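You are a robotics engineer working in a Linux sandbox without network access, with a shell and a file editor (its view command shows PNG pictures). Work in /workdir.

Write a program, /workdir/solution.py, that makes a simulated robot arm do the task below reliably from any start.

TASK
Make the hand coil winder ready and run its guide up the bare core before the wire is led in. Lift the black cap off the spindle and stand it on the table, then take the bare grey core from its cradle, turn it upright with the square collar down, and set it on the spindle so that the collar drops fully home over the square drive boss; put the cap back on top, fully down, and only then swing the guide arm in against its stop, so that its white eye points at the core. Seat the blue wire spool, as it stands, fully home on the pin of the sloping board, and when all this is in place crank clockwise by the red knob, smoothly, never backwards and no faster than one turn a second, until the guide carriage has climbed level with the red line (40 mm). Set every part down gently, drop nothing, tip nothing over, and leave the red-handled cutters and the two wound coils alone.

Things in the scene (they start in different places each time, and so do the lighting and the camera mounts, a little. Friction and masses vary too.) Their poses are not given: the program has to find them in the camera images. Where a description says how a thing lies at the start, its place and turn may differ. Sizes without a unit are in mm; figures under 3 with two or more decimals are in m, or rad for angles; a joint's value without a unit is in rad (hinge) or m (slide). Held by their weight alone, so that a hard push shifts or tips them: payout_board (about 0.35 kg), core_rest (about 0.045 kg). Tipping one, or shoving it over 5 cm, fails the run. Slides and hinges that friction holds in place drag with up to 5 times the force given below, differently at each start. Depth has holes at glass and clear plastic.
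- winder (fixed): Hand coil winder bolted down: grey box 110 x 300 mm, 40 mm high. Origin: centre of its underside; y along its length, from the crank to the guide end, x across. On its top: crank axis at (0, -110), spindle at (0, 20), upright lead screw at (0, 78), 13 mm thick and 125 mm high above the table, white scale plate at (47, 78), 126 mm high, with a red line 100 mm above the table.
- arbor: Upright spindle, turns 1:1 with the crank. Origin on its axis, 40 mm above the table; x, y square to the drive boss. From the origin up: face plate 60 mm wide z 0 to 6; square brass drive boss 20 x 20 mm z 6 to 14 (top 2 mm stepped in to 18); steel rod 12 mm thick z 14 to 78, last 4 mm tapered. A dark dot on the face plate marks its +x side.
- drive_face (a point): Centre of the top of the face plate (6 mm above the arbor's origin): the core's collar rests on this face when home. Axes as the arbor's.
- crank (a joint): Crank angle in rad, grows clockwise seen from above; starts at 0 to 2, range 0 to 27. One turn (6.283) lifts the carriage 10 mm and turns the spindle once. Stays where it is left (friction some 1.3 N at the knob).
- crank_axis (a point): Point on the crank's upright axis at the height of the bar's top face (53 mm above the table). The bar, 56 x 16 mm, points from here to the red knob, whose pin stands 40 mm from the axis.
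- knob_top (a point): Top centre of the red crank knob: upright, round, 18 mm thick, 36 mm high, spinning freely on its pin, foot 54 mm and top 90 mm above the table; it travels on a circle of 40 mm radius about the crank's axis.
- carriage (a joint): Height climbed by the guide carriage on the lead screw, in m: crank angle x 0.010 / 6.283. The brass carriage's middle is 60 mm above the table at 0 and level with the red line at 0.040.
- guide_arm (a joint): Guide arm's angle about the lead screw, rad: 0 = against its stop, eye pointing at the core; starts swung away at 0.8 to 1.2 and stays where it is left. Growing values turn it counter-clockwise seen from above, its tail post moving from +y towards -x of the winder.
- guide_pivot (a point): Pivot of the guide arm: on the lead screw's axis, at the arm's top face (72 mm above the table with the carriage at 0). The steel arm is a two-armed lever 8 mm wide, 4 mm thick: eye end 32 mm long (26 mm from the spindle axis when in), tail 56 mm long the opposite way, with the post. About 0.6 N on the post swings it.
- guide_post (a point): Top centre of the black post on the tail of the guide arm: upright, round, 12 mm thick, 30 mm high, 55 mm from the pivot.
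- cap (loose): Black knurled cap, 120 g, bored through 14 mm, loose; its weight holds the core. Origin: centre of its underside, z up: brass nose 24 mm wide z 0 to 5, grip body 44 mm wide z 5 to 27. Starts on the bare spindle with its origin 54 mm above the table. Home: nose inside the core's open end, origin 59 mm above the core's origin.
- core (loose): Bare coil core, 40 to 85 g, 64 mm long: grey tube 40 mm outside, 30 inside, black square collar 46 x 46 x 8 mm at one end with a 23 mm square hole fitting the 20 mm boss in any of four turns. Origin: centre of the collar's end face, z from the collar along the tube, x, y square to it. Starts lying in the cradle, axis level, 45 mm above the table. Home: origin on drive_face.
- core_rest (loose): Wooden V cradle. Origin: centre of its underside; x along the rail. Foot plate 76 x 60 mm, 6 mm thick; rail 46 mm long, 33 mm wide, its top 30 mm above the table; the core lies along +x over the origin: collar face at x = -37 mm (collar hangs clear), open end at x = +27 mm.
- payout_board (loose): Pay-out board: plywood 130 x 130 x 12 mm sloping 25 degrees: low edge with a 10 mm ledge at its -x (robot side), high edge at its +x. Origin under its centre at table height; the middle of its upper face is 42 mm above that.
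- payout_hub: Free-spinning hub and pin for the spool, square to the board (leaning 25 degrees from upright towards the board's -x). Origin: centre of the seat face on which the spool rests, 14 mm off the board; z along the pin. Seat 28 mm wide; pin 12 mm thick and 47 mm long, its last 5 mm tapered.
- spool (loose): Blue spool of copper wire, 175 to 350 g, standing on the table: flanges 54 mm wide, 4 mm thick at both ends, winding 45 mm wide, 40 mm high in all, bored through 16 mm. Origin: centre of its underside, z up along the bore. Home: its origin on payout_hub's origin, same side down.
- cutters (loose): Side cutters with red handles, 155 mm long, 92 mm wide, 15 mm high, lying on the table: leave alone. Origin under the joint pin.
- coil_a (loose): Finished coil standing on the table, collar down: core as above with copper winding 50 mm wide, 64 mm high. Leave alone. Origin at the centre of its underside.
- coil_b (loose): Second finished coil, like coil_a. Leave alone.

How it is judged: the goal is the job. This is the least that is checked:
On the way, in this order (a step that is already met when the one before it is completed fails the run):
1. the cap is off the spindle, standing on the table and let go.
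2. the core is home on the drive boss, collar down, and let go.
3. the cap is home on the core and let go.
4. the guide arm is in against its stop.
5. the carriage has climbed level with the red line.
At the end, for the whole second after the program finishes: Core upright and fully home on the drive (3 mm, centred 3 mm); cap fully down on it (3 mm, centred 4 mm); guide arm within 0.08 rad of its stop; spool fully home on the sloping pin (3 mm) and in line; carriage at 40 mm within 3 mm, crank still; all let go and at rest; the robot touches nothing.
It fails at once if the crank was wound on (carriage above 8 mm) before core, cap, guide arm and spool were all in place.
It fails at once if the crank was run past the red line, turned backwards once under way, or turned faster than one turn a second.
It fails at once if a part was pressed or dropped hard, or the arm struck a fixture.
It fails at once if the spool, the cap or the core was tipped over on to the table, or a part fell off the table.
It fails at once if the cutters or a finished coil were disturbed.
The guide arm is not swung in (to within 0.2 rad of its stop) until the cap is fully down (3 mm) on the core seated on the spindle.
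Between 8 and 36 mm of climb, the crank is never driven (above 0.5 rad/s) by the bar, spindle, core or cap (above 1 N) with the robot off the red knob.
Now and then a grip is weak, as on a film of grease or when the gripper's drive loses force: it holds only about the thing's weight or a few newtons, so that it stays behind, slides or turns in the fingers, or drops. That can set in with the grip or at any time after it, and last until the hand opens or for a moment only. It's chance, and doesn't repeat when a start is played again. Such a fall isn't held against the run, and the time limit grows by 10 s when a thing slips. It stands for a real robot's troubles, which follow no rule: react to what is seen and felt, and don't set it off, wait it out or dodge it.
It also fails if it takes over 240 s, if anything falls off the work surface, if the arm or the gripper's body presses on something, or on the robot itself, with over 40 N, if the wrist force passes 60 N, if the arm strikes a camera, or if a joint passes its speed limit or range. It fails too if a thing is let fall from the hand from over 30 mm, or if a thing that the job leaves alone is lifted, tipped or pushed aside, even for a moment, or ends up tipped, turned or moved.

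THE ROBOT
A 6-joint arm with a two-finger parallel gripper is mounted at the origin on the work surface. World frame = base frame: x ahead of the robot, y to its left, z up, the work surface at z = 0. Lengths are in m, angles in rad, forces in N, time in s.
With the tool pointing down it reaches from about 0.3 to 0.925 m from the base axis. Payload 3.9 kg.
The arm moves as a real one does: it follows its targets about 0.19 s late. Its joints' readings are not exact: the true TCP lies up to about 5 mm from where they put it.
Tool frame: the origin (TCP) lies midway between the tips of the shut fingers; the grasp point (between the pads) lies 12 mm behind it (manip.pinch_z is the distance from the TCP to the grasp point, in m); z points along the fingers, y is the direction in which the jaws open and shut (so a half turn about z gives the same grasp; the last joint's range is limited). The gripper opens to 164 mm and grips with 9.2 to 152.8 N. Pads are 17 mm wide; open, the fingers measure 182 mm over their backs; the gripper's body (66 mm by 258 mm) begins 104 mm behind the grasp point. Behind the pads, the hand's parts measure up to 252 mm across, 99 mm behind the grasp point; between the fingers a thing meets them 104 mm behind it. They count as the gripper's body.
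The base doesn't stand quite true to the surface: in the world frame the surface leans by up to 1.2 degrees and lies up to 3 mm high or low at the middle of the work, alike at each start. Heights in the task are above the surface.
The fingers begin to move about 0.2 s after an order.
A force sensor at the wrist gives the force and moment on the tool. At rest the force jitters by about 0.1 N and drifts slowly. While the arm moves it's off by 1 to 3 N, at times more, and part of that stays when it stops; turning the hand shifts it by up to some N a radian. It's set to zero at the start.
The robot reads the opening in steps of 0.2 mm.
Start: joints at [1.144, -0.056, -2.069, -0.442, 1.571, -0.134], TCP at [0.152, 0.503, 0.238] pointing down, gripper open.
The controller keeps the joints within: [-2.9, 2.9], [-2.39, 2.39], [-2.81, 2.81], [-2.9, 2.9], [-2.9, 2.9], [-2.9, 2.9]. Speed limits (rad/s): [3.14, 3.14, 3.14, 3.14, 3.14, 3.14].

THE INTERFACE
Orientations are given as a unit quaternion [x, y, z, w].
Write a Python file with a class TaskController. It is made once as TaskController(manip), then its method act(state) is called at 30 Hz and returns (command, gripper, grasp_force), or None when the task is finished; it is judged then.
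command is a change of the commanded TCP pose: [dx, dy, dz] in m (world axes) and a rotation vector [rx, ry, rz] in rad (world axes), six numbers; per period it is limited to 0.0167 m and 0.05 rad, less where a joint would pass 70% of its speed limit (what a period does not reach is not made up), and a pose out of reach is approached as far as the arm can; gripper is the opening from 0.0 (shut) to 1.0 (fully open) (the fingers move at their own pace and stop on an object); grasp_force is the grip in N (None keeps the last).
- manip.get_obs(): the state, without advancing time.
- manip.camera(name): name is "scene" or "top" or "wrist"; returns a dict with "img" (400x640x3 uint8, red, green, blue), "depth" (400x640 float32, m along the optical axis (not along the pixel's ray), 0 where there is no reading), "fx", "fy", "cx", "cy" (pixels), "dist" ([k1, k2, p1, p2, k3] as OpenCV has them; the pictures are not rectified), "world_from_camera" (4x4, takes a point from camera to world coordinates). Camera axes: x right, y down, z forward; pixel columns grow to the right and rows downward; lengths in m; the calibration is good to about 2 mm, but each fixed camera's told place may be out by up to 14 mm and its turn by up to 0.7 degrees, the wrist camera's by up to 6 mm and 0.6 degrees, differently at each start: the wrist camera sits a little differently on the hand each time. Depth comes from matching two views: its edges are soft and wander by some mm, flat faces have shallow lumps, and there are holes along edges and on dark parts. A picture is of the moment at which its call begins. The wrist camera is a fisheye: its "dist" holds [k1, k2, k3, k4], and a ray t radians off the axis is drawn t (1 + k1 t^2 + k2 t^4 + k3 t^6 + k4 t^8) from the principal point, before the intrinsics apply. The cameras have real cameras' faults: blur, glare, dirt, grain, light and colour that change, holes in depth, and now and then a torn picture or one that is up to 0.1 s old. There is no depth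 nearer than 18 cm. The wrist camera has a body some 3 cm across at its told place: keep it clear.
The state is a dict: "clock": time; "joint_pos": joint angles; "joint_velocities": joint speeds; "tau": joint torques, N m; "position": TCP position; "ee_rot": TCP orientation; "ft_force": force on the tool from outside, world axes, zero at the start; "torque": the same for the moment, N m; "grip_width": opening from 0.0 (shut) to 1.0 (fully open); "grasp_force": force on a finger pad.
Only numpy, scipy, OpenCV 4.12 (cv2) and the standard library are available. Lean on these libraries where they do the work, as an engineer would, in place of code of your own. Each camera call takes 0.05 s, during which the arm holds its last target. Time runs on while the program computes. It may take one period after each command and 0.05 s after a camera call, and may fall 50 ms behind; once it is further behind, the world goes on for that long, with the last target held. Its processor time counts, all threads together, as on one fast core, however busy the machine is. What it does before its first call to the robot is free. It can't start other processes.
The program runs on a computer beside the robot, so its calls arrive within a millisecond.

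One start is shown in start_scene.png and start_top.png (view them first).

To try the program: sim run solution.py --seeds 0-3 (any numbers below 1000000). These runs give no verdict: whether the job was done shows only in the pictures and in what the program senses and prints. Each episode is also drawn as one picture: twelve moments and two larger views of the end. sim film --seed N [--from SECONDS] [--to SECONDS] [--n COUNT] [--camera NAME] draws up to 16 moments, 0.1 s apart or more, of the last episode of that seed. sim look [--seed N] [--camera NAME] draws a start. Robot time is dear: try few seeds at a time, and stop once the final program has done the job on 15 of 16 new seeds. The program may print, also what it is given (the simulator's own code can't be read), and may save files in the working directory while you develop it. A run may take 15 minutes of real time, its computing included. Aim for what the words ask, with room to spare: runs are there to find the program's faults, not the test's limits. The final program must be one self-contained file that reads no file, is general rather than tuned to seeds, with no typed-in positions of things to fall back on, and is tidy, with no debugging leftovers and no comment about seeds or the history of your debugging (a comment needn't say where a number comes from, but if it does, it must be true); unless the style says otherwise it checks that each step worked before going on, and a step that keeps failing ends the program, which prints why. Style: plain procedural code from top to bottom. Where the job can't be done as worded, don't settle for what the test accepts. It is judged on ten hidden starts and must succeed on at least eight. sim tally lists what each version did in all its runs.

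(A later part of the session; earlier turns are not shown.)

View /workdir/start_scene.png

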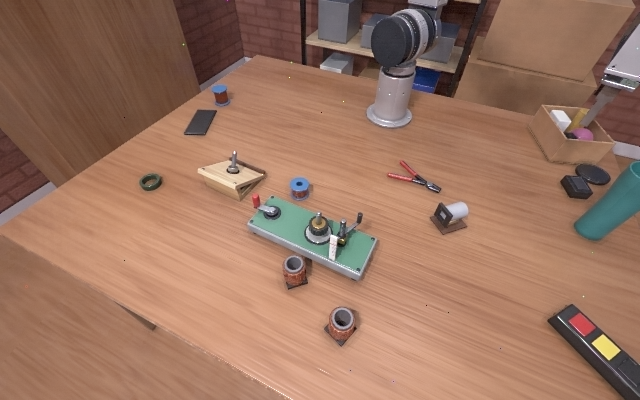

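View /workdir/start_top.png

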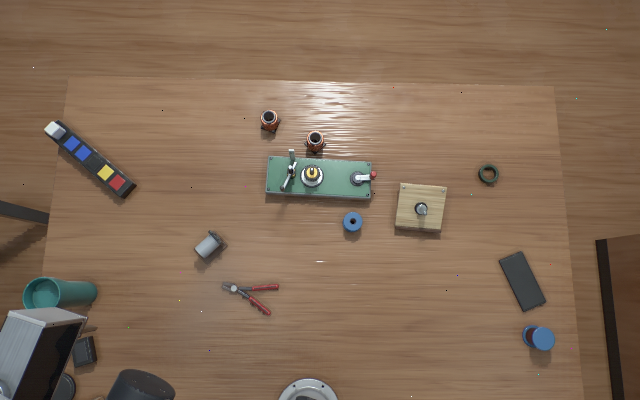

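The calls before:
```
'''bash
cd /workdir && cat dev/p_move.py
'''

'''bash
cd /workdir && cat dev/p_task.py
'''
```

```text

# ---------------------------------------------------------------- motion

FULL_OPENING = 164 * MM
TRAVEL_HEIGHT = 0.16        # of the fingertips, clear of everything on the winder
ARM_LAG = 0.19
GIVE = 0.4 * MM             # m/s that the hand yields per newton of side force


def tool_pose(state):
    pose = shift(*state["position"])
    pose[:3, :3] = Rotation.from_quat(state["ee_rot"]).as_matrix()
    return pose


def jaw_gap():
    return bot.state["grip_width"] * FULL_OPENING


def grip_is_firm():
    return bot.state["grasp_force"] > bot.squeeze / 2


def command(target):
    """One control period.  Jaws that close past the width of what they held have lost it."""
    change = np.r_[target[:3, 3] - bot.target[:3, 3], rotvec_between(bot.target, target)]
    bot.still = 0.0 if np.abs(change).max() > 1e-6 else bot.still + DT
    bot.target = target
    yield change
    part = bot.holding
    if part is not None and jaw_gap() < 17 * MM:
        bot.holding, part.lost_at = None, bot.state["position"]
        bot.gap = part.width + 10 * MM
        raise StepFailed(f"the {part.name} slipped out of the fingers")


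def hold():
    yield from command(bot.target)


def settle():
    while bot.still < 0.3 or (np.abs(bot.state["joint_velocities"]).max() > 0.005 and bot.still < 2):
        yield from hold()


def ease(share):
    return (1 - np.cos(np.pi * np.clip(share, 0, 1))) / 2


def move(goal, speed=0.4):
    """A straight move; the hand turns the way round that keeps the joints in range."""
    start = bot.target
    q_start, q_goal = joints_for(start), joints_for(goal)
    if q_start is None:
        q_start = bot.state["joint_pos"]
    if q_goal is None:
        raise StepFailed(f"the pose at {np.round(goal[:3, 3], 3)} is out of reach")
    swing = np.linalg.norm(rotvec_between(start, goal))
    by_joints = np.abs(q_goal - q_start).max() > 0.5

    def pose_at(share):
        pose = (hand_attitude(q_start + share * (q_goal - q_start)) if by_joints
                else turn(share * rotvec_between(start, goal)) @ start)
        pose[:3, 3] = start[:3, 3] + share * (goal[:3, 3] - start[:3, 3])
        return pose

    length = distance(start, goal)
    acceleration = 1.0 if bot.holding else 1.6
    seconds = max(np.pi / 2 * max(length / speed, swing / 1.3, np.abs(q_goal - q_start).max() / 1.4),
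                  np.pi * np.sqrt(max(length / acceleration, swing / 5) / 2), 0.1)
    count = int(np.ceil(seconds / DT))
    for i in range(1, count):
        yield from command(pose_at(ease(i / count)))
    yield from command(goal)


def at_height(pose, z):
    return shift(z=z - pose[2, 3]) @ pose


def travel(goal, height=TRAVEL_HEIGHT, speed=0.4):
    """Up to height, across and down."""
    if bot.target[2, 3] < height - 3 * MM:
        yield from move(at_height(bot.target, height), speed)
    yield from move(at_height(goal, max(height, goal[2, 3])), speed)
    if height > goal[2, 3]:
        yield from move(goal, speed)


def resting_force():
    yield from settle()
    return np.mean(bot.forces, axis=0)


def give_way(force):
    """The step that yields to the part of a force that stands out of the sensor's noise."""
    return GIVE * DT * unit(force) * np.clip(np.linalg.norm(force) - 0.7, 0, 10)


def slide(direction, legs, zero, load=0.0):
    """Moves along direction, yielding sideways, until it meets more than load plus the sensor's
    noise, which grows with speed.  legs are (distance from the start, speed up to there).  The arm
    lags, so on contact the target is drawn back to the hand.  Returns whether it met something."""
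    gone, pace, pressing, paces = 0.0, 0.0, 0, deque([0.03], 10)
    ends = np.array([end for end, _ in legs])
    speeds = np.array([speed for _, speed in legs] + [1.5 * MM])
    for _ in range(round(30 / DT)):
        force = bot.state["ft_force"] - zero
        pressing = pressing + 1 if -force @ direction > load + 1.3 + 50 * max(paces) else 0
        if pressing >= 2:
            lead = (bot.target[:3, 3] - bot.state["position"]) @ direction + 0.05 * pace
            yield from command(shift(*(-direction * lead)) @ bot.target)
            return True
        leg = np.searchsorted(ends, gone + 1e-9)
        if leg == len(legs):
            pace = 0.0
            if max(paces) == 0:
                break
        else:
            pace = min(pace + 0.25 * DT, speeds[leg], np.sqrt(speeds[leg + 1] ** 2 + 0.3 * (ends[leg] - gone)))
        paces.append(pace)
        advance = 0.0 if pressing else min(pace * DT, ends[-1] - gone)
        gone += advance
        step = direction * advance + give_way(force - (force @ direction) * direction)
        yield from command(shift(*step) @ bot.target)
    return False


def open_jaws(gap):
    bot.gap = gap
    for _ in range(60):
        if abs(jaw_gap() - gap) < 1.5 * MM:
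            break
        yield from hold()


def close_jaws(width, squeeze, zero):
    """Grips lightly, lets the hand centre itself, then grips fully.  Returns whether the jaws
    stopped at the expected width."""
    bot.gap, bot.squeeze = 0.0, 10.0
    for i in range(22):
        if i == 10:
            bot.squeeze = squeeze
        yield from command(shift(*give_way(bot.state["ft_force"] - zero)) @ bot.target)
    return abs(jaw_gap() - width) < 4 * MM


def look():
    """A wrist view, taken at rest.  The commanded pose is reckoned afresh from where the hand is."""
    yield from settle()
    shot = photograph("wrist")
    bot.target = tool_pose(bot.manip.get_obs())
    return make_view(shot, "wrist", bot.target, bot.correction)
```

```text

# ---------------------------------------------------------------- finding things

FULL_TURN = np.radians(np.arange(0, 360, 15))


def hand_above(point, up, height, back=0.0):
    """The hand pointing down, jaws across the winder.  back moves it away from the camera's side,
    which brings the point into full view."""
    return frame(point + height * up, -up, bot.facing) @ shift(x=-back)


def fit_firmly(view, model, guess, name, free=ANY_WAY):
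    pose = refine(view, model, refine(view, model, guess, free), free)
    if not is_there(view, model, pose):
        raise StepFailed(f"the {name} is not where it should be")
    return pose


def fit_on_table(view, model, rest, guess, name, free):
    """A fixture that rests on the table within a few cm of guess."""
    ground, base = height_map(view), guess @ inv(rest)
    turns = yaw_in(ground.table, base) + np.radians(np.arange(-15, 16, 3))
    return fit_firmly(view, model, search(ground, model, rest, turns, base[:3, 3], 45 * MM)[0], name, free)


def fit_winder(view, scene):
    """The arm's errors change with its posture, so the winder is measured again in each view."""
    guess = frame(scene.winder[:3, 3], table_in(view)[:3, 2], scene.winder[:3, 0])
    return fit_firmly(view, WINDER, guess, "winder", SHIFTS)


def fit_crank(view, winder):
    guesses = [winder @ CRANK_AT @ turn(Z * a) for a in np.arange(0, 2 * np.pi, 0.06)]
    return fit_firmly(view, CRANK, likeliest(view, CRANK, guesses), "crank", LEVEL)


def fit_guide(view, winder):
    """The guide arm's pose, its angle from the stop and the height its carriage has climbed."""
    guesses = [winder @ GUIDE_AT @ shift(z=z * MM) @ turn(Z * a)
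               for z in range(0, 45, 3) for a in np.arange(0, 1.4, 0.07)]
    arm = fit_firmly(view, GUIDE, likeliest(view, GUIDE, guesses, 3 * MM), "guide arm", LEVEL)
    return arm, yaw_in(winder, arm), (inv(winder @ GUIDE_AT) @ arm)[2, 3]


def fit_part(view, part, guess):
    """A loose part within about 15 mm of guess, or None."""
    middle, steps = apply(guess, part.model.middle), np.arange(-12, 13, 4) * MM
    either_way = not part.round and abs(guess[2, 2]) < 0.3      # a lying core looks much the same reversed
    fits = []
    for heading in [0.0, np.pi] if either_way else [0.0]:
        guesses = [shift(x, y) @ about(middle, turn(Z * (heading + a))) @ guess for x in steps for y in steps
                   for a in ([0.0] if part.round else [0.0, -0.14, 0.14])]
        fits.append(refine(view, part.model, likeliest(view, part.model, guesses, 3 * MM)))
    pose, up = refine(view, part.model, likeliest(view, part.model, fits, 1.5 * MM)), table_in(view)[:3, 2]
    if angle_between(pose[:3, 2], up) < np.radians(2):
        pose = refine(view, part.model, frame(pose[:3, 3], up, pose[:3, 0]), LEVEL)
    return pose if is_there(view, part.model, pose) and agreement(view, part.model, pose) > 0.25 else None


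def on_fingers(points):
    x, y, z = apply(inv(bot.target), points).T
    return (np.abs(x) < 12 * MM) & (np.abs(y) > jaw_gap() / 2 - 1.5 * MM) & (z < 4 * MM)


def check_held(view, part):
    """Measures the part's pose in the hand.  Returns whether it is as it was: a weak grip lets it
    slide between the pads or pivot about the jaws' axis."""
    model, before = part.model, view.tool @ part.held
    pose = refine(view, model, before, ANY_WAY, on_fingers)
    if not is_there(view, model, pose) or distance(pose, before) > 3 * MM:
        pinch, sag = apply(part.held, Z * part.pinch_at), view.tool[:3, :3].T @ -Z * (1, 0, 1)
        guesses = [view.tool @ shift(*(sag * s * MM)) @ about(pinch, turn(Y * a)) @ part.held
                   for s in range(-8, 37, 4) for a in np.radians(np.arange(-104, 105, 8))]
        moved = refine(view, model, likeliest(view, model, guesses, 4 * MM), ANY_WAY, on_fingers)
        pose = refine(view, model, likeliest(view, model, [pose, moved]), ANY_WAY, on_fingers)
    if not is_there(view, model, pose):
        raise StepFailed(f"the {part.name} cannot be seen in the hand")
    part.held = inv(view.tool) @ pose
    return distance(pose, before) < 1.5 * MM and angle_between(pose[:3, 2], before[:3, 2]) < np.radians(2.5)


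def things_in(view, table, lowest):
    """The view's points that stand above the table, levelled on to the given table plane."""
    points = apply(inv(table_in(view)), view.points[scene_pixels(view)])
    return apply(table, points[(points[:, 2] > lowest) & (points[:, 2] < 0.23)])


def obstacles(scene, part):
    """Points on everything known, other than this part."""
    return np.vstack([scene.fixed] + [apply(other.pose, other.model.skin[other.model.few])
                                      for other in scene.parts if other is not part])


def new_lumps(scene, part, points):
    """The top centres of the lumps among points that nothing known accounts for, largest first."""
    old, now = (rasterise(apply(inv(scene.table), p), np.zeros(len(p)), MAP_CORNER, MAP_SHAPE)[..., 0].copy()
                for p in (obstacles(scene, part), points))
    now = cv2.morphologyEx(now, cv2.MORPH_CLOSE, np.ones((3, 3)))
    fresh = ((now > cv2.dilate(old, np.ones((5, 5))) + 8 * MM) & (now < 0.145)).astype(np.uint8)
    count, labels, stats, centres = cv2.connectedComponentsWithStats(
        cv2.morphologyEx(fresh, cv2.MORPH_OPEN, np.ones((3, 3))))
    areas = stats[:, cv2.CC_STAT_AREA] * CELL ** 2
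    return [apply(scene.table, np.r_[MAP_CORNER + centres[i][::-1] * CELL, np.percentile(now[labels == i], 95)])
            for i in sorted(range(1, count), key=lambda i: -areas[i]) if areas[i] > 4e-4]


def fit_lump(view, part, top):
    """Tries the part every way up under the top of a lump."""
    model, guesses, steps = part.model, [], np.arange(-8, 9, 4) * MM
    attitudes = [np.eye(4), turn(Y * np.pi)] + [turn(Z * yaw) @ turn(Y * np.radians(tilt))
                                                for tilt in (30, 60, 90, 120, 150) for yaw in FULL_TURN[::2]]
    for attitude in attitudes:
        for roll in [0.0] if part.round else [0.0, np.pi / 6, np.pi / 3]:
            pose = attitude @ turn(Z * roll) @ shift(*-model.middle)
            pose = shift(*(top - Z * apply(pose, model.skin[model.few])[:, 2].max())) @ pose
            guesses.append(likeliest(view, model, [shift(x, y) @ pose for x in steps for y in steps], 4 * MM))
    guesses.sort(key=lambda pose: -agreement(view, model, pose, 4 * MM))
    fits = [refine(view, model, pose) for pose in guesses[:12]]
    pose = fit_part(view, part, likeliest(view, model, fits, 1.5 * MM))
    if pose is not None and model is SPOOL and pose[2, 2] < 0:      # its two ends look alike
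        pose = pose @ about(model.middle, turn(Y * np.pi))
    return pose


def seek(scene, part):
    """Finds a part that has slipped: where it was or was going, else near where it was lost,
    else anywhere that the top camera shows something new."""
    def hover(point):
        yield from travel(hand_above(point * (1, 1, 0), scene.up, TRAVEL_HEIGHT, 30 * MM))
        return (yield from look())

    view = yield from hover(part.lost_at)
    fits = [fit_part(view, part, seat) for seat in (part.pose, part.home) if seat is not None]
    fits = [pose for pose in fits if pose is not None and agreement(view, part.model, pose) > 0.45]
    if fits:
        return likeliest(view, part.model, fits)
    for camera in ("wrist", "top"):
        if camera == "wrist":
            points = things_in(view, scene.table, 6 * MM)
        else:
            yield from travel(scene.lookout, scene.lookout[2, 3])
            yield from settle()
            points = things_in(make_view(photograph("top"), "top"), scene.table, 12 * MM) + scene.top_error
        for lump in new_lumps(scene, part, points)[:2]:
            view = yield from hover(lump)
            tops = new_lumps(scene, part, things_in(view, table_in(view), 6 * MM))
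            tops = [top for top in tops if np.linalg.norm((top - lump)[:2]) < 50 * MM]
            pose = fit_lump(view, part, tops[0]) if tops else None
            if pose is not None:
                return pose
    raise StepFailed(f"the {part.name} cannot be found")


def calibrate_wrist_camera(views):
    """The views differ by a turn of the last joint only.  The table must lie alike in both, which
    gives the camera's tilt; the open fingers then give its place."""
    normals = [table_in(view)[:3, 2] for view in views]
    effect = [np.cross(view.tool[:3, :2].T, normal).T for view, normal in zip(views, normals)]
    tilt = np.linalg.lstsq(effect[0] - effect[1], normals[1] - normals[0], rcond=None)[0]
    correction, errors = turn([*tilt, 0]), []
    for view in views:
        view = make_view(view.shot, "wrist", view.tool, correction)
        guesses = [view.tool @ shift(x * MM, y * MM, z * MM)
                   for x in range(-8, 9, 2) for y in range(-8, 9, 2) for z in (-4, 0, 4)]
        fingers = fit_firmly(view, OPEN_FINGERS, likeliest(view, OPEN_FINGERS, guesses, 4 * MM), "hand", LEVEL)
        error = inv(view.tool) @ fingers
        errors.append([*error[:3, 3], yaw_in(np.eye(4), error)])
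    error = np.mean(errors, axis=0)
    bot.correction = inv(shift(*error[:3]) @ turn(Z * error[3])) @ correction


# ---------------------------------------------------------------- handling

JAW_ROOM = 6 * MM           # between each open finger and the part
HOME_WITHIN = 1.5 * MM
STAND_BACK = shift(-20 * MM, 0, -80 * MM)       # from a grip to where the camera sees all of the part


def make_part(name, model, pose, parking, width, squeeze, pinch_at, depth, leans):
    """A loose part.  The pads hold it pinch_at up its axis, with their tips depth beyond that point.
    leans are the least, usual and greatest angle in degrees between the fingers and the axis with
    which it can be put home.  If it has to be put down, that is done near parking."""
    return SimpleNamespace(name=name, model=model, pose=pose, parking=parking, width=width * MM, squeeze=squeeze,
                           pinch_at=pinch_at * MM, depth=depth * MM, leans=np.radians(leans),
                           round=model is not CORE, held=None, home=None, lost_at=None)


def lean_of(part):
    """The angle between the fingers and the held part's axis; positive with the camera towards its foot."""
    return np.arctan2(-part.held[0, 2], -part.held[2, 2])


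def in_reach(tool):
    """Whether the arm reaches this pose, and the ways in and out of it, with joints to spare."""
    return all(joints_for(pose, 0.12) is not None
               for start in (tool, tool @ STAND_BACK) for pose in (start, at_height(start, 0.2)))


def hand_fits(scene, tool, gap, points):
    """Whether this pose is in reach, with the hand clear of the table and the points."""
    if not in_reach(tool):
        return False
    solids, over_table = hand_solids(gap), inv(scene.table) @ tool
    lowest = min(apply(over_table, s.centre)[2] - np.abs(over_table[2, :3]) @ s.half for s in solids)
    return lowest > -MM and np.sum(surface_distance(solids, apply(inv(tool), points)) < 1.5 * MM) < 4


def plan_grip(scene, part, points):
    """The tool pose nearest to the part's usual grip that has room, whichever way the part lies."""
    axis = part.pose[:3, 2]
    base = frame(part.pose[:3, 3], axis, -bot.facing if abs(axis[2]) > 0.8 else -Z)
    options = [(abs(lean - part.leans[1]) + 0.3 * abs(wrap(spin)), lean, spin)
               for lean in np.radians([0, 20, 35, 45, 55, 135, -20, -35, -45, -55, -135]) for spin in FULL_TURN]
    for _, lean, spin in sorted(options):
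        grip = base @ turn(Z * spin) @ shift(z=part.pinch_at) @ turn(Y * (np.pi - lean)) @ shift(z=part.depth)
        if grip[2, 2] < -0.5 and abs(grip[2, 1]) < 0.5 and hand_fits(scene, grip, part.width + 2 * JAW_ROOM, points):
            return grip
    raise StepFailed(f"there is no room to grip the {part.name}")


def locate(scene, part):
    """Measures a part from just short of its grip.  Returns the view."""
    if part.lost_at is not None:
        part.pose, part.lost_at = (yield from seek(scene, part)), None
    bot.gap = part.width + 2 * JAW_ROOM
    yield from travel(plan_grip(scene, part, obstacles(scene, part)) @ STAND_BACK)
    view = yield from look()
    confirm(view, part, part.pose)
    return view


def confirm(view, part, guess):
    pose = fit_part(view, part, guess)
    if pose is None:
        part.lost_at = guess[:3, 3]
        raise StepFailed(f"the {part.name} is not where it should be")
    part.pose = pose


def grasp(grip, width, squeeze, approach):
    """Advances the open fingers the last stretch along their length, and closes them.  Returns
    the force reading from before they closed."""
    yield from open_jaws(width + 2 * JAW_ROOM)
    zero = yield from resting_force()
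    yield from move(grip @ shift(z=-approach))
    if (yield from slide(grip[:3, 2], [(approach - 2 * MM, 0.045), (approach, 0.012)], zero, 1.0)):
        raise StepFailed("the fingers met something on their way in")
    zero = np.mean(bot.forces, axis=0)
    if not (yield from close_jaws(width, squeeze, zero)):
        yield from open_jaws(width + 2 * JAW_ROOM)
        raise StepFailed("the fingers did not close on what they were sent for")
    return zero


def let_go(back_off=55 * MM, room=3 * MM):
    bot.holding = None
    yield from open_jaws(jaw_gap() + 2 * room + MM)
    yield from move(bot.target @ shift(z=-back_off), 0.15)


def spike_through(scene, pose):
    """If a part at pose is on the spindle or the pin, the way off it and how far that is."""
    for spike, top in ((scene.winder @ SPINDLE_AT, ROD_TOP), (scene.hub, PIN_TOP)):
        x, y, z = apply(inv(spike), pose[:3, 3])
        if np.hypot(x, y) < 12 * MM and -5 * MM < z < top + 5 * MM:
            return spike[:3, 2], top - z + 10 * MM
    return scene.up, 0.0


def take(scene, part, view):
    """Grips a located part, checks that it comes along, and raises it clear of its seat."""
    seen = things_in(view, table_in(view), 5 * MM)[::3]
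    seen = seen[surface_distance(part.model.solids, apply(inv(part.pose), seen)) > 8 * MM]
    grip = plan_grip(scene, part, np.vstack([obstacles(scene, part), seen]))
    if np.linalg.norm(rotvec_between(bot.target, grip)) > 0.2:
        yield from travel(grip @ STAND_BACK)
        confirm((yield from look()), part, part.pose)
        grip = plan_grip(scene, part, np.vstack([obstacles(scene, part), seen]))
    zero = yield from grasp(grip, part.width, part.squeeze, part.depth + 26 * MM)
    way_out, length = spike_through(scene, part.pose)
    bot.holding, part.held = part, inv(bot.target) @ part.pose
    expected = part.held
    yield from slide(way_out, [(7 * MM, 0.025)], zero, 8.0)
    view = yield from look()
    try:
        check_held(view, part)
        came_along = distance(part.held, expected) < 3.5 * MM and grip_is_firm()
    except StepFailed:
        came_along = False
    if not came_along:
        bot.holding = None
        yield from slide(-way_out, [(7 * MM, 0.008)], (yield from resting_force()))
< truncated lines 294-366 >
...e), (view.tool @ part.held)[:3, 3])
        height, beside = place[2], np.hypot(place[0], place[1]) > 8 * MM
        if height < HOME_WITHIN and not beside:
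            break
        if not usable_grip(part):
            raise StepFailed(f"the {part.name} has turned too far in the fingers")
        rise = max(3 * MM if bumped else 0.0, entry - height if beside else 0.0)
        if rise > 0:
            height += rise
            yield from move(shift(*(rise * axis)) @ bot.target, 0.1)
        zero = yield from resting_force()
        if not steady:          # line it up again, and see whether it stays so
            yield from move(part.home @ shift(z=height) @ inv(part.held), 0.1)
            bumped = False
            continue
        if height > entry:
            yield from move(part.home @ shift(z=height) @ inv(part.held), 0.15)
            height = entry
        yield from move(part.home @ shift(x * MM * bumped, y * MM * bumped, height) @ inv(part.held), 0.15)
        bumped = yield from slide(-axis, [(height - stop, speed) for stop, speed in stages if stop < height], zero)
    else:
        raise StepFailed(f"the {part.name} does not go home")
    part.pose = view.tool @ part.held
    yield from let_go()
    view = yield from look()
    confirm(view, part, part.pose)
    if not is_home(part.pose, aim(view)):
        raise StepFailed(f"the {part.name} is not fully home")


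def usable_grip(part):
    return part.leans[0] < lean_of(part) < part.leans[2]


def fetch(scene, part, aim):
    """Gets the part into the hand with a usable grip.  Returns False if it turns out to be home."""
    for _ in range(3):
        view = yield from locate(scene, part)
        if part.home is not None and distance(part.pose, part.home) < 10 * MM and is_home(part.pose, aim(view)):
            return False
        yield from take(scene, part, view)
        if usable_grip(part):
            return True
        yield from set_down(scene, part)
    raise StepFailed(f"the {part.name} cannot be gripped the right way up")


def free_hand(scene):
    """After a failure: sets down what is held and backs away."""
    part = bot.holding
    if part is None:
        yield from open_jaws(max(bot.gap, 30 * MM))
        yield from move(bot.target @ shift(z=-min(60 * MM, max(TRAVEL_HEIGHT - bot.target[2, 3], 0))), 0.1)
    else:
        way_out, length = spike_through(scene, bot.target @ part.held)
        yield from slide(way_out, [(length, 0.03)], (yield from resting_force()), 8.0)
        yield from set_down(scene, part)


# ---------------------------------------------------------------- the steps of the job

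def survey(scene):
    """Finds the parts from above, calibrates the wrist camera and maps the table."""
    if distance(bot.target, scene.lookout) > 0.05:
        yield from travel(scene.lookout, scene.lookout[2, 3])
        yield from settle()
    top = make_view(photograph("top"), "top")
    ground, rough = height_map(top), {}
    for name, model, rest, turns in [("winder", WINDER, STANDING, np.radians(np.arange(0, 360, 6))),
                                     ("core", CORE, IN_CRADLE, FULL_TURN), ("spool", SPOOL, STANDING, [0.0]),
                                     ("board", BOARD, SLOPING, FULL_TURN)]:
        rough[name], misfit = search(ground, model, rest, turns)
        if misfit > 0.5:
            raise StepFailed(f"the top camera does not see the {name}")

    bot.facing, bot.gap, bot.correction = -rough["winder"][:3, 1], FULL_OPENING, np.eye(4)
    yield from travel(frame(rough["core"][:3, 3] + 0.155 * Z, -Z, Y) @ shift(x=-40 * MM))
    over_core = yield from look()
    across, views = hand_above(apply(rough["winder"], np.array([-0.07, 0.04, 0])), Z, 0.2), []
    for pose in (across @ turn(-Z * np.pi / 2), across):
        yield from travel(pose)
        views.append((yield from look()))
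    calibrate_wrist_camera(views)
    views = [make_view(view.shot, "wrist", view.tool, bot.correction) for view in (*views, over_core)]
    scene.table = table_in(views[0])
    scene.winder = fit_on_table(views[0], WINDER, STANDING, rough["winder"], "winder", LEVEL)
    scene.up, bot.facing = scene.table[:3, 2], -scene.winder[:3, 1]
    crank = fit_crank(views[0], scene.winder)
    scene.arbor = scene.winder @ SPINDLE_AT @ turn(Z * yaw_in(scene.winder, crank))

    levelled = scene.table @ inv(ground.table)
    scene.top_error = scene.winder[:3, 3] - (levelled @ rough["winder"])[:3, 3]
    rough = {name: shift(*scene.top_error) @ levelled @ pose for name, pose in rough.items()}
    scene.hub = rough["board"]
    parking = apply(scene.winder, np.array([-0.15, 0.04, 0]))       # the hand's body clears the spindle there
    scene.cap = make_part("cap", CAP, scene.arbor @ shift(z=CAP_START), parking,
                          width=44, squeeze=40, pinch_at=17, depth=11, leans=(-21, 0, 21))
    scene.core = make_part("core", CORE, None, parking,
                           width=40, squeeze=40, pinch_at=42, depth=12, leans=(-21, 45, 58))
    scene.spool = make_part("spool", SPOOL, rough["spool"], rough["spool"][:3, 3],
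                            width=53, squeeze=70, pinch_at=38, depth=22, leans=(5, 20, 48))
    scene.parts = scene.cap, scene.core, scene.spool
    confirm(views[2], scene.core, rough["core"])

    from_top = things_in(top, scene.table, 12 * MM) + scene.top_error
    for model, pose in ((WINDER, scene.winder), (BOARD, scene.hub)):
        from_top = from_top[np.any(np.abs(apply(inv(pose), from_top) - model.middle)
                                   > model.high - model.middle + 12 * MM, axis=1)]
    fixed = np.vstack([from_top] + [things_in(view, scene.table, 5 * MM)[::3] for view in views])
    for part in scene.parts:
        fixed = fixed[surface_distance(part.model.solids, apply(inv(part.pose), fixed))
                      > (5 if part is scene.cap else 20) * MM]
    cradle = frame(apply(scene.core.pose, Z * 37 * MM) - 45 * MM * scene.up, scene.up, scene.core.pose[:3, 2])
    scene.fixed = np.vstack([fixed] + [apply(pose, model.skin[model.normals[:, 2] > -0.5][::3]) for model, pose
                                       in ((WINDER, scene.winder), (BOARD, scene.hub), (CRADLE, cradle))])
    seen = np.vstack([apply(inv(scene.table), view.points[scene_pixels(view)][::11]) for view in views])
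    cells = np.unique(np.rint(seen[np.abs(seen[:, 2]) < 2 * MM, :2] / 0.015), axis=0) * 0.015
    scene.spots = apply(scene.table, np.column_stack([cells, np.zeros(len(cells))]))


def park_cap(scene):
    cap = scene.cap

    def standing():
        return abs(apply(inv(scene.table), cap.pose[:3, 3])[2]) < 4 * MM and cap.pose[:3, 2] @ scene.up > 0.99

    for _ in range(3):
        view = yield from locate(scene, cap)
        if not standing():
            yield from take(scene, cap, view)
            yield from set_down(scene, cap)
        if standing():
            return
    raise StepFailed("the cap does not stand on the table")


def seat_core(scene):
    core = scene.core

    def aim(view):
        """Of the four turns that fit the boss, the one nearest to the core's own."""
        arbor = fit_winder(view, scene) @ SPINDLE_AT @ turn(Z * yaw_in(scene.winder, scene.arbor))
        yaw = yaw_in(arbor, view.tool @ core.held)
        return arbor @ turn(Z * (yaw - wrap(yaw, np.pi / 2))) @ shift(z=DRIVE_FACE)

    if not (yield from fetch(scene, core, aim)):
        return
    tools = [scene.arbor @ turn(Z * k * np.pi / 2) @ shift(z=ROD_TOP + 16 * MM) @ inv(core.held) for k in range(4)]
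    tools = [tool for tool in tools if in_reach(tool)]
    if not tools:
        raise StepFailed("the spindle is out of reach")
    # The hand leans over the crank, away from the lead screw.
    yield from carry(scene, core, max(tools, key=lambda tool: np.cross(scene.up, tool[:3, 1]) @ bot.facing))
    yield from thread(scene, core, aim, ROD_TOP, [(64 * MM, 0.02), (12 * MM, 0.05), (-4 * MM, 0.006)])


def cap_home(winder):
    return frame(apply(winder @ SPINDLE_AT, Z * (DRIVE_FACE + CAP_ON_CORE)), winder[:3, 2], bot.facing)


def facing_home(home, part, facing):
    """A round part's home, turned about its axis so that the camera of the hand holding it is towards facing."""
    axis = home[:3, 2]
    jaws = (home @ inv(part.held))[:3, 1]
    now, wanted = frame(home[:3, 3], axis, np.cross(axis, jaws)), frame(home[:3, 3], axis, facing)
    return home @ turn(Z * yaw_in(now, wanted))


def replace_cap(scene):
    cap = scene.cap

    def aim(view):
        return facing_home(cap_home(fit_winder(view, scene)), cap, bot.facing)

    if not (yield from fetch(scene, cap, aim)):
        return
    above = facing_home(cap_home(scene.winder), cap, bot.facing) @ shift(z=32 * MM) @ inv(cap.held)
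    yield from carry(scene, cap, above @ shift(x=-45 * MM))
    yield from thread(scene, cap, aim, 17 * MM, [(7 * MM, 0.007), (2 * MM, 0.012), (-4 * MM, 0.005)])


def look_at_guide(scene):
    """Also checks the cap, which must be home before the guide arm or the crank is moved."""
    bot.gap = 30 * MM
    yield from travel(hand_above((scene.winder @ GUIDE_AT)[:3, 3], scene.up, 0.11, 25 * MM))
    view = yield from look()
    winder = fit_winder(view, scene)
    cap = fit_part(view, scene.cap, cap_home(winder))
    if cap is None or not is_home(cap, cap_home(winder)):
        raise StepFailed("the cap is no longer home")
    return fit_guide(view, winder)


def swing_guide_in(scene):
    """Pushes the post round with one of the two open fingers, and feels for the stop."""
    def astride(angle, height):
        return pivot @ turn(Z * angle) @ shift(0, POST_RADIUS, height) @ turn(Z * np.pi / 2) @ turn(Y * np.pi)

    arm, angle, _ = yield from look_at_guide(scene)
    pivot = arm @ turn(-Z * angle)
    yield from move(astride(angle, 65 * MM))
    yield from move(astride(angle, 36 * MM))
    zero = yield from resting_force()
    if (yield from slide(-scene.up, [(26 * MM, 0.045)], zero, 1.0)):
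        raise StepFailed("the fingers met something beside the guide post")
    last = min(angle, 0.06 - (jaw_gap() / 2 - 6 * MM) / POST_RADIUS)     # leaves the post just short of the stop
    count = int((angle - last) / 0.6 / DT) + 10
    for i in range(1, count + 1):
        yield from command(astride(angle + (last - angle) * ease(i / count), 10 * MM))
        if np.linalg.norm(bot.state["ft_force"] - zero) > 10:
            break
    inward = pivot[:3, 0]
    yield from slide(inward, [(8 * MM, 0.005)], (yield from resting_force()), 2.0)
    yield from move(shift(*(-5 * MM * inward)) @ bot.target)
    yield from move(bot.target @ shift(z=-40 * MM))
    _, angle, _ = yield from look_at_guide(scene)
    note(f"guide arm at {angle:.3f} rad")
    if abs(angle) > 0.04:
        raise StepFailed("the guide arm is not against its stop")


def seat_spool(scene):
    spool = scene.spool

    def aim(view):
        scene.hub = fit_firmly(view, BOARD, scene.hub, "board")
        return facing_home(scene.hub, spool, scene.hub[:3, 0])

    if not (yield from fetch(scene, spool, aim)):
        return
    above = facing_home(scene.hub, spool, scene.hub[:3, 0]) @ shift(z=PIN_TOP + 18 * MM) @ inv(spool.held)
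    yield from carry(scene, spool, above @ shift(x=-45 * MM))
    scene.hub = fit_on_table((yield from look()), BOARD, SLOPING, scene.hub, "board", ANY_WAY)
    yield from thread(scene, spool, aim, PIN_TOP + 4 * MM,
                      [(PIN_TOP - 7 * MM, 0.009), (3 * MM, 0.03), (-4 * MM, 0.004)])


def turn_crank(crank, angle, zero):
    """Takes the gripped knob clockwise round its circle, yielding to forces across the path."""
    axis, arm, gripped_gap = crank[:3, 2], crank[:3, 0] * KNOB_RADIUS, jaw_gap()
    rate = 0.0
    while angle > 0:
        rate = min(rate + 2.0 * DT, 2.3, np.sqrt(4 * angle) + 0.02)
        angle -= rate * DT
        force = bot.state["ft_force"] - zero
        outward = unit(apply(turn(axis * rate * ARM_LAG), arm))
        step = apply(turn(-axis * rate * DT), arm) - arm
        arm = arm + step
        step = step + give_way((force @ outward) * outward + (force @ axis) * axis)
        yield from command(shift(*step) @ bot.target)
        if abs(jaw_gap() - gripped_gap) > 1.2 * MM or not grip_is_firm() or np.linalg.norm(force) > 28:
            yield from settle()
            if jaw_gap() < 12 * MM:     # shut beside the knob: opening here could push it back
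                yield from move(bot.target @ shift(z=-30 * MM), 0.1)
            raise StepFailed("the knob slipped in the fingers or jammed")
    yield from settle()


def wind(scene):
    """The carriage's height tells how many turns are left, and the crank's heading the exact angle."""
    _, angle, climb = yield from look_at_guide(scene)
    if abs(angle) > 0.06:
        raise StepFailed("the guide arm is no longer against its stop")
    if climb < RED_LINE - MM:
        yield from travel(hand_above((scene.winder @ CRANK_AT)[:3, 3], scene.up, 0.1, 25 * MM))
        view = yield from look()
        winder = fit_winder(view, scene)
        crank = fit_crank(view, winder)
        wound = climb / CLIMB_PER_RAD + wrap(-yaw_in(winder, crank) - climb / CLIMB_PER_RAD)
        grip = hand_above(apply(crank, X * KNOB_RADIUS), scene.up, 17 * MM)
        yield from move(grip @ shift(z=-45 * MM))
        zero = yield from grasp(grip, 18 * MM, 40.0, 28 * MM)
        yield from turn_crank(crank, RED_LINE / CLIMB_PER_RAD - wound, zero)
        yield from let_go()
        _, _, climb = yield from look_at_guide(scene)
    note(f"carriage at {climb / MM:.1f} mm")
    if abs(climb - RED_LINE) > 1.5 * MM:
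        raise StepFailed("the carriage is not level with the red line")


def note(text):
    print(f"{bot.state['clock']:6.1f} s  {text}")


def job():
    """Runs the steps in order; each is tried again from a free hand until it works or has failed too often."""
    scene = SimpleNamespace(lookout=bot.target)
    for step in (survey, park_cap, seat_core, replace_cap, swing_guide_in, seat_spool, wind):
        for attempt in range(5):
            try:
                if attempt:
                    yield from free_hand(scene)
                yield from step(scene)
                break
            except StepFailed as reason:
                note(f"{step.__name__}: {reason}")
        else:
            note(f"giving up: {step.__name__} keeps failing")
            return
        note(f"{step.__name__}: done")


class TaskController:
    def __init__(self, manip):
        bot.manip, bot.rays, bot.correction = manip, {}, np.eye(4)
        bot.gap, bot.squeeze, bot.target, bot.holding = FULL_OPENING, 30.0, None, None
        bot.forces, bot.still = deque(maxlen=4), 0.0
        self.commands = job()

    def act(self, state):
        bot.state = state
        bot.forces.append(state["ft_force"])
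        if bot.target is None:
            bot.target = tool_pose(state)
        change = next(self.commands, None)
        return None if change is None else (change, bot.gap / FULL_OPENING, bot.squeeze)
```

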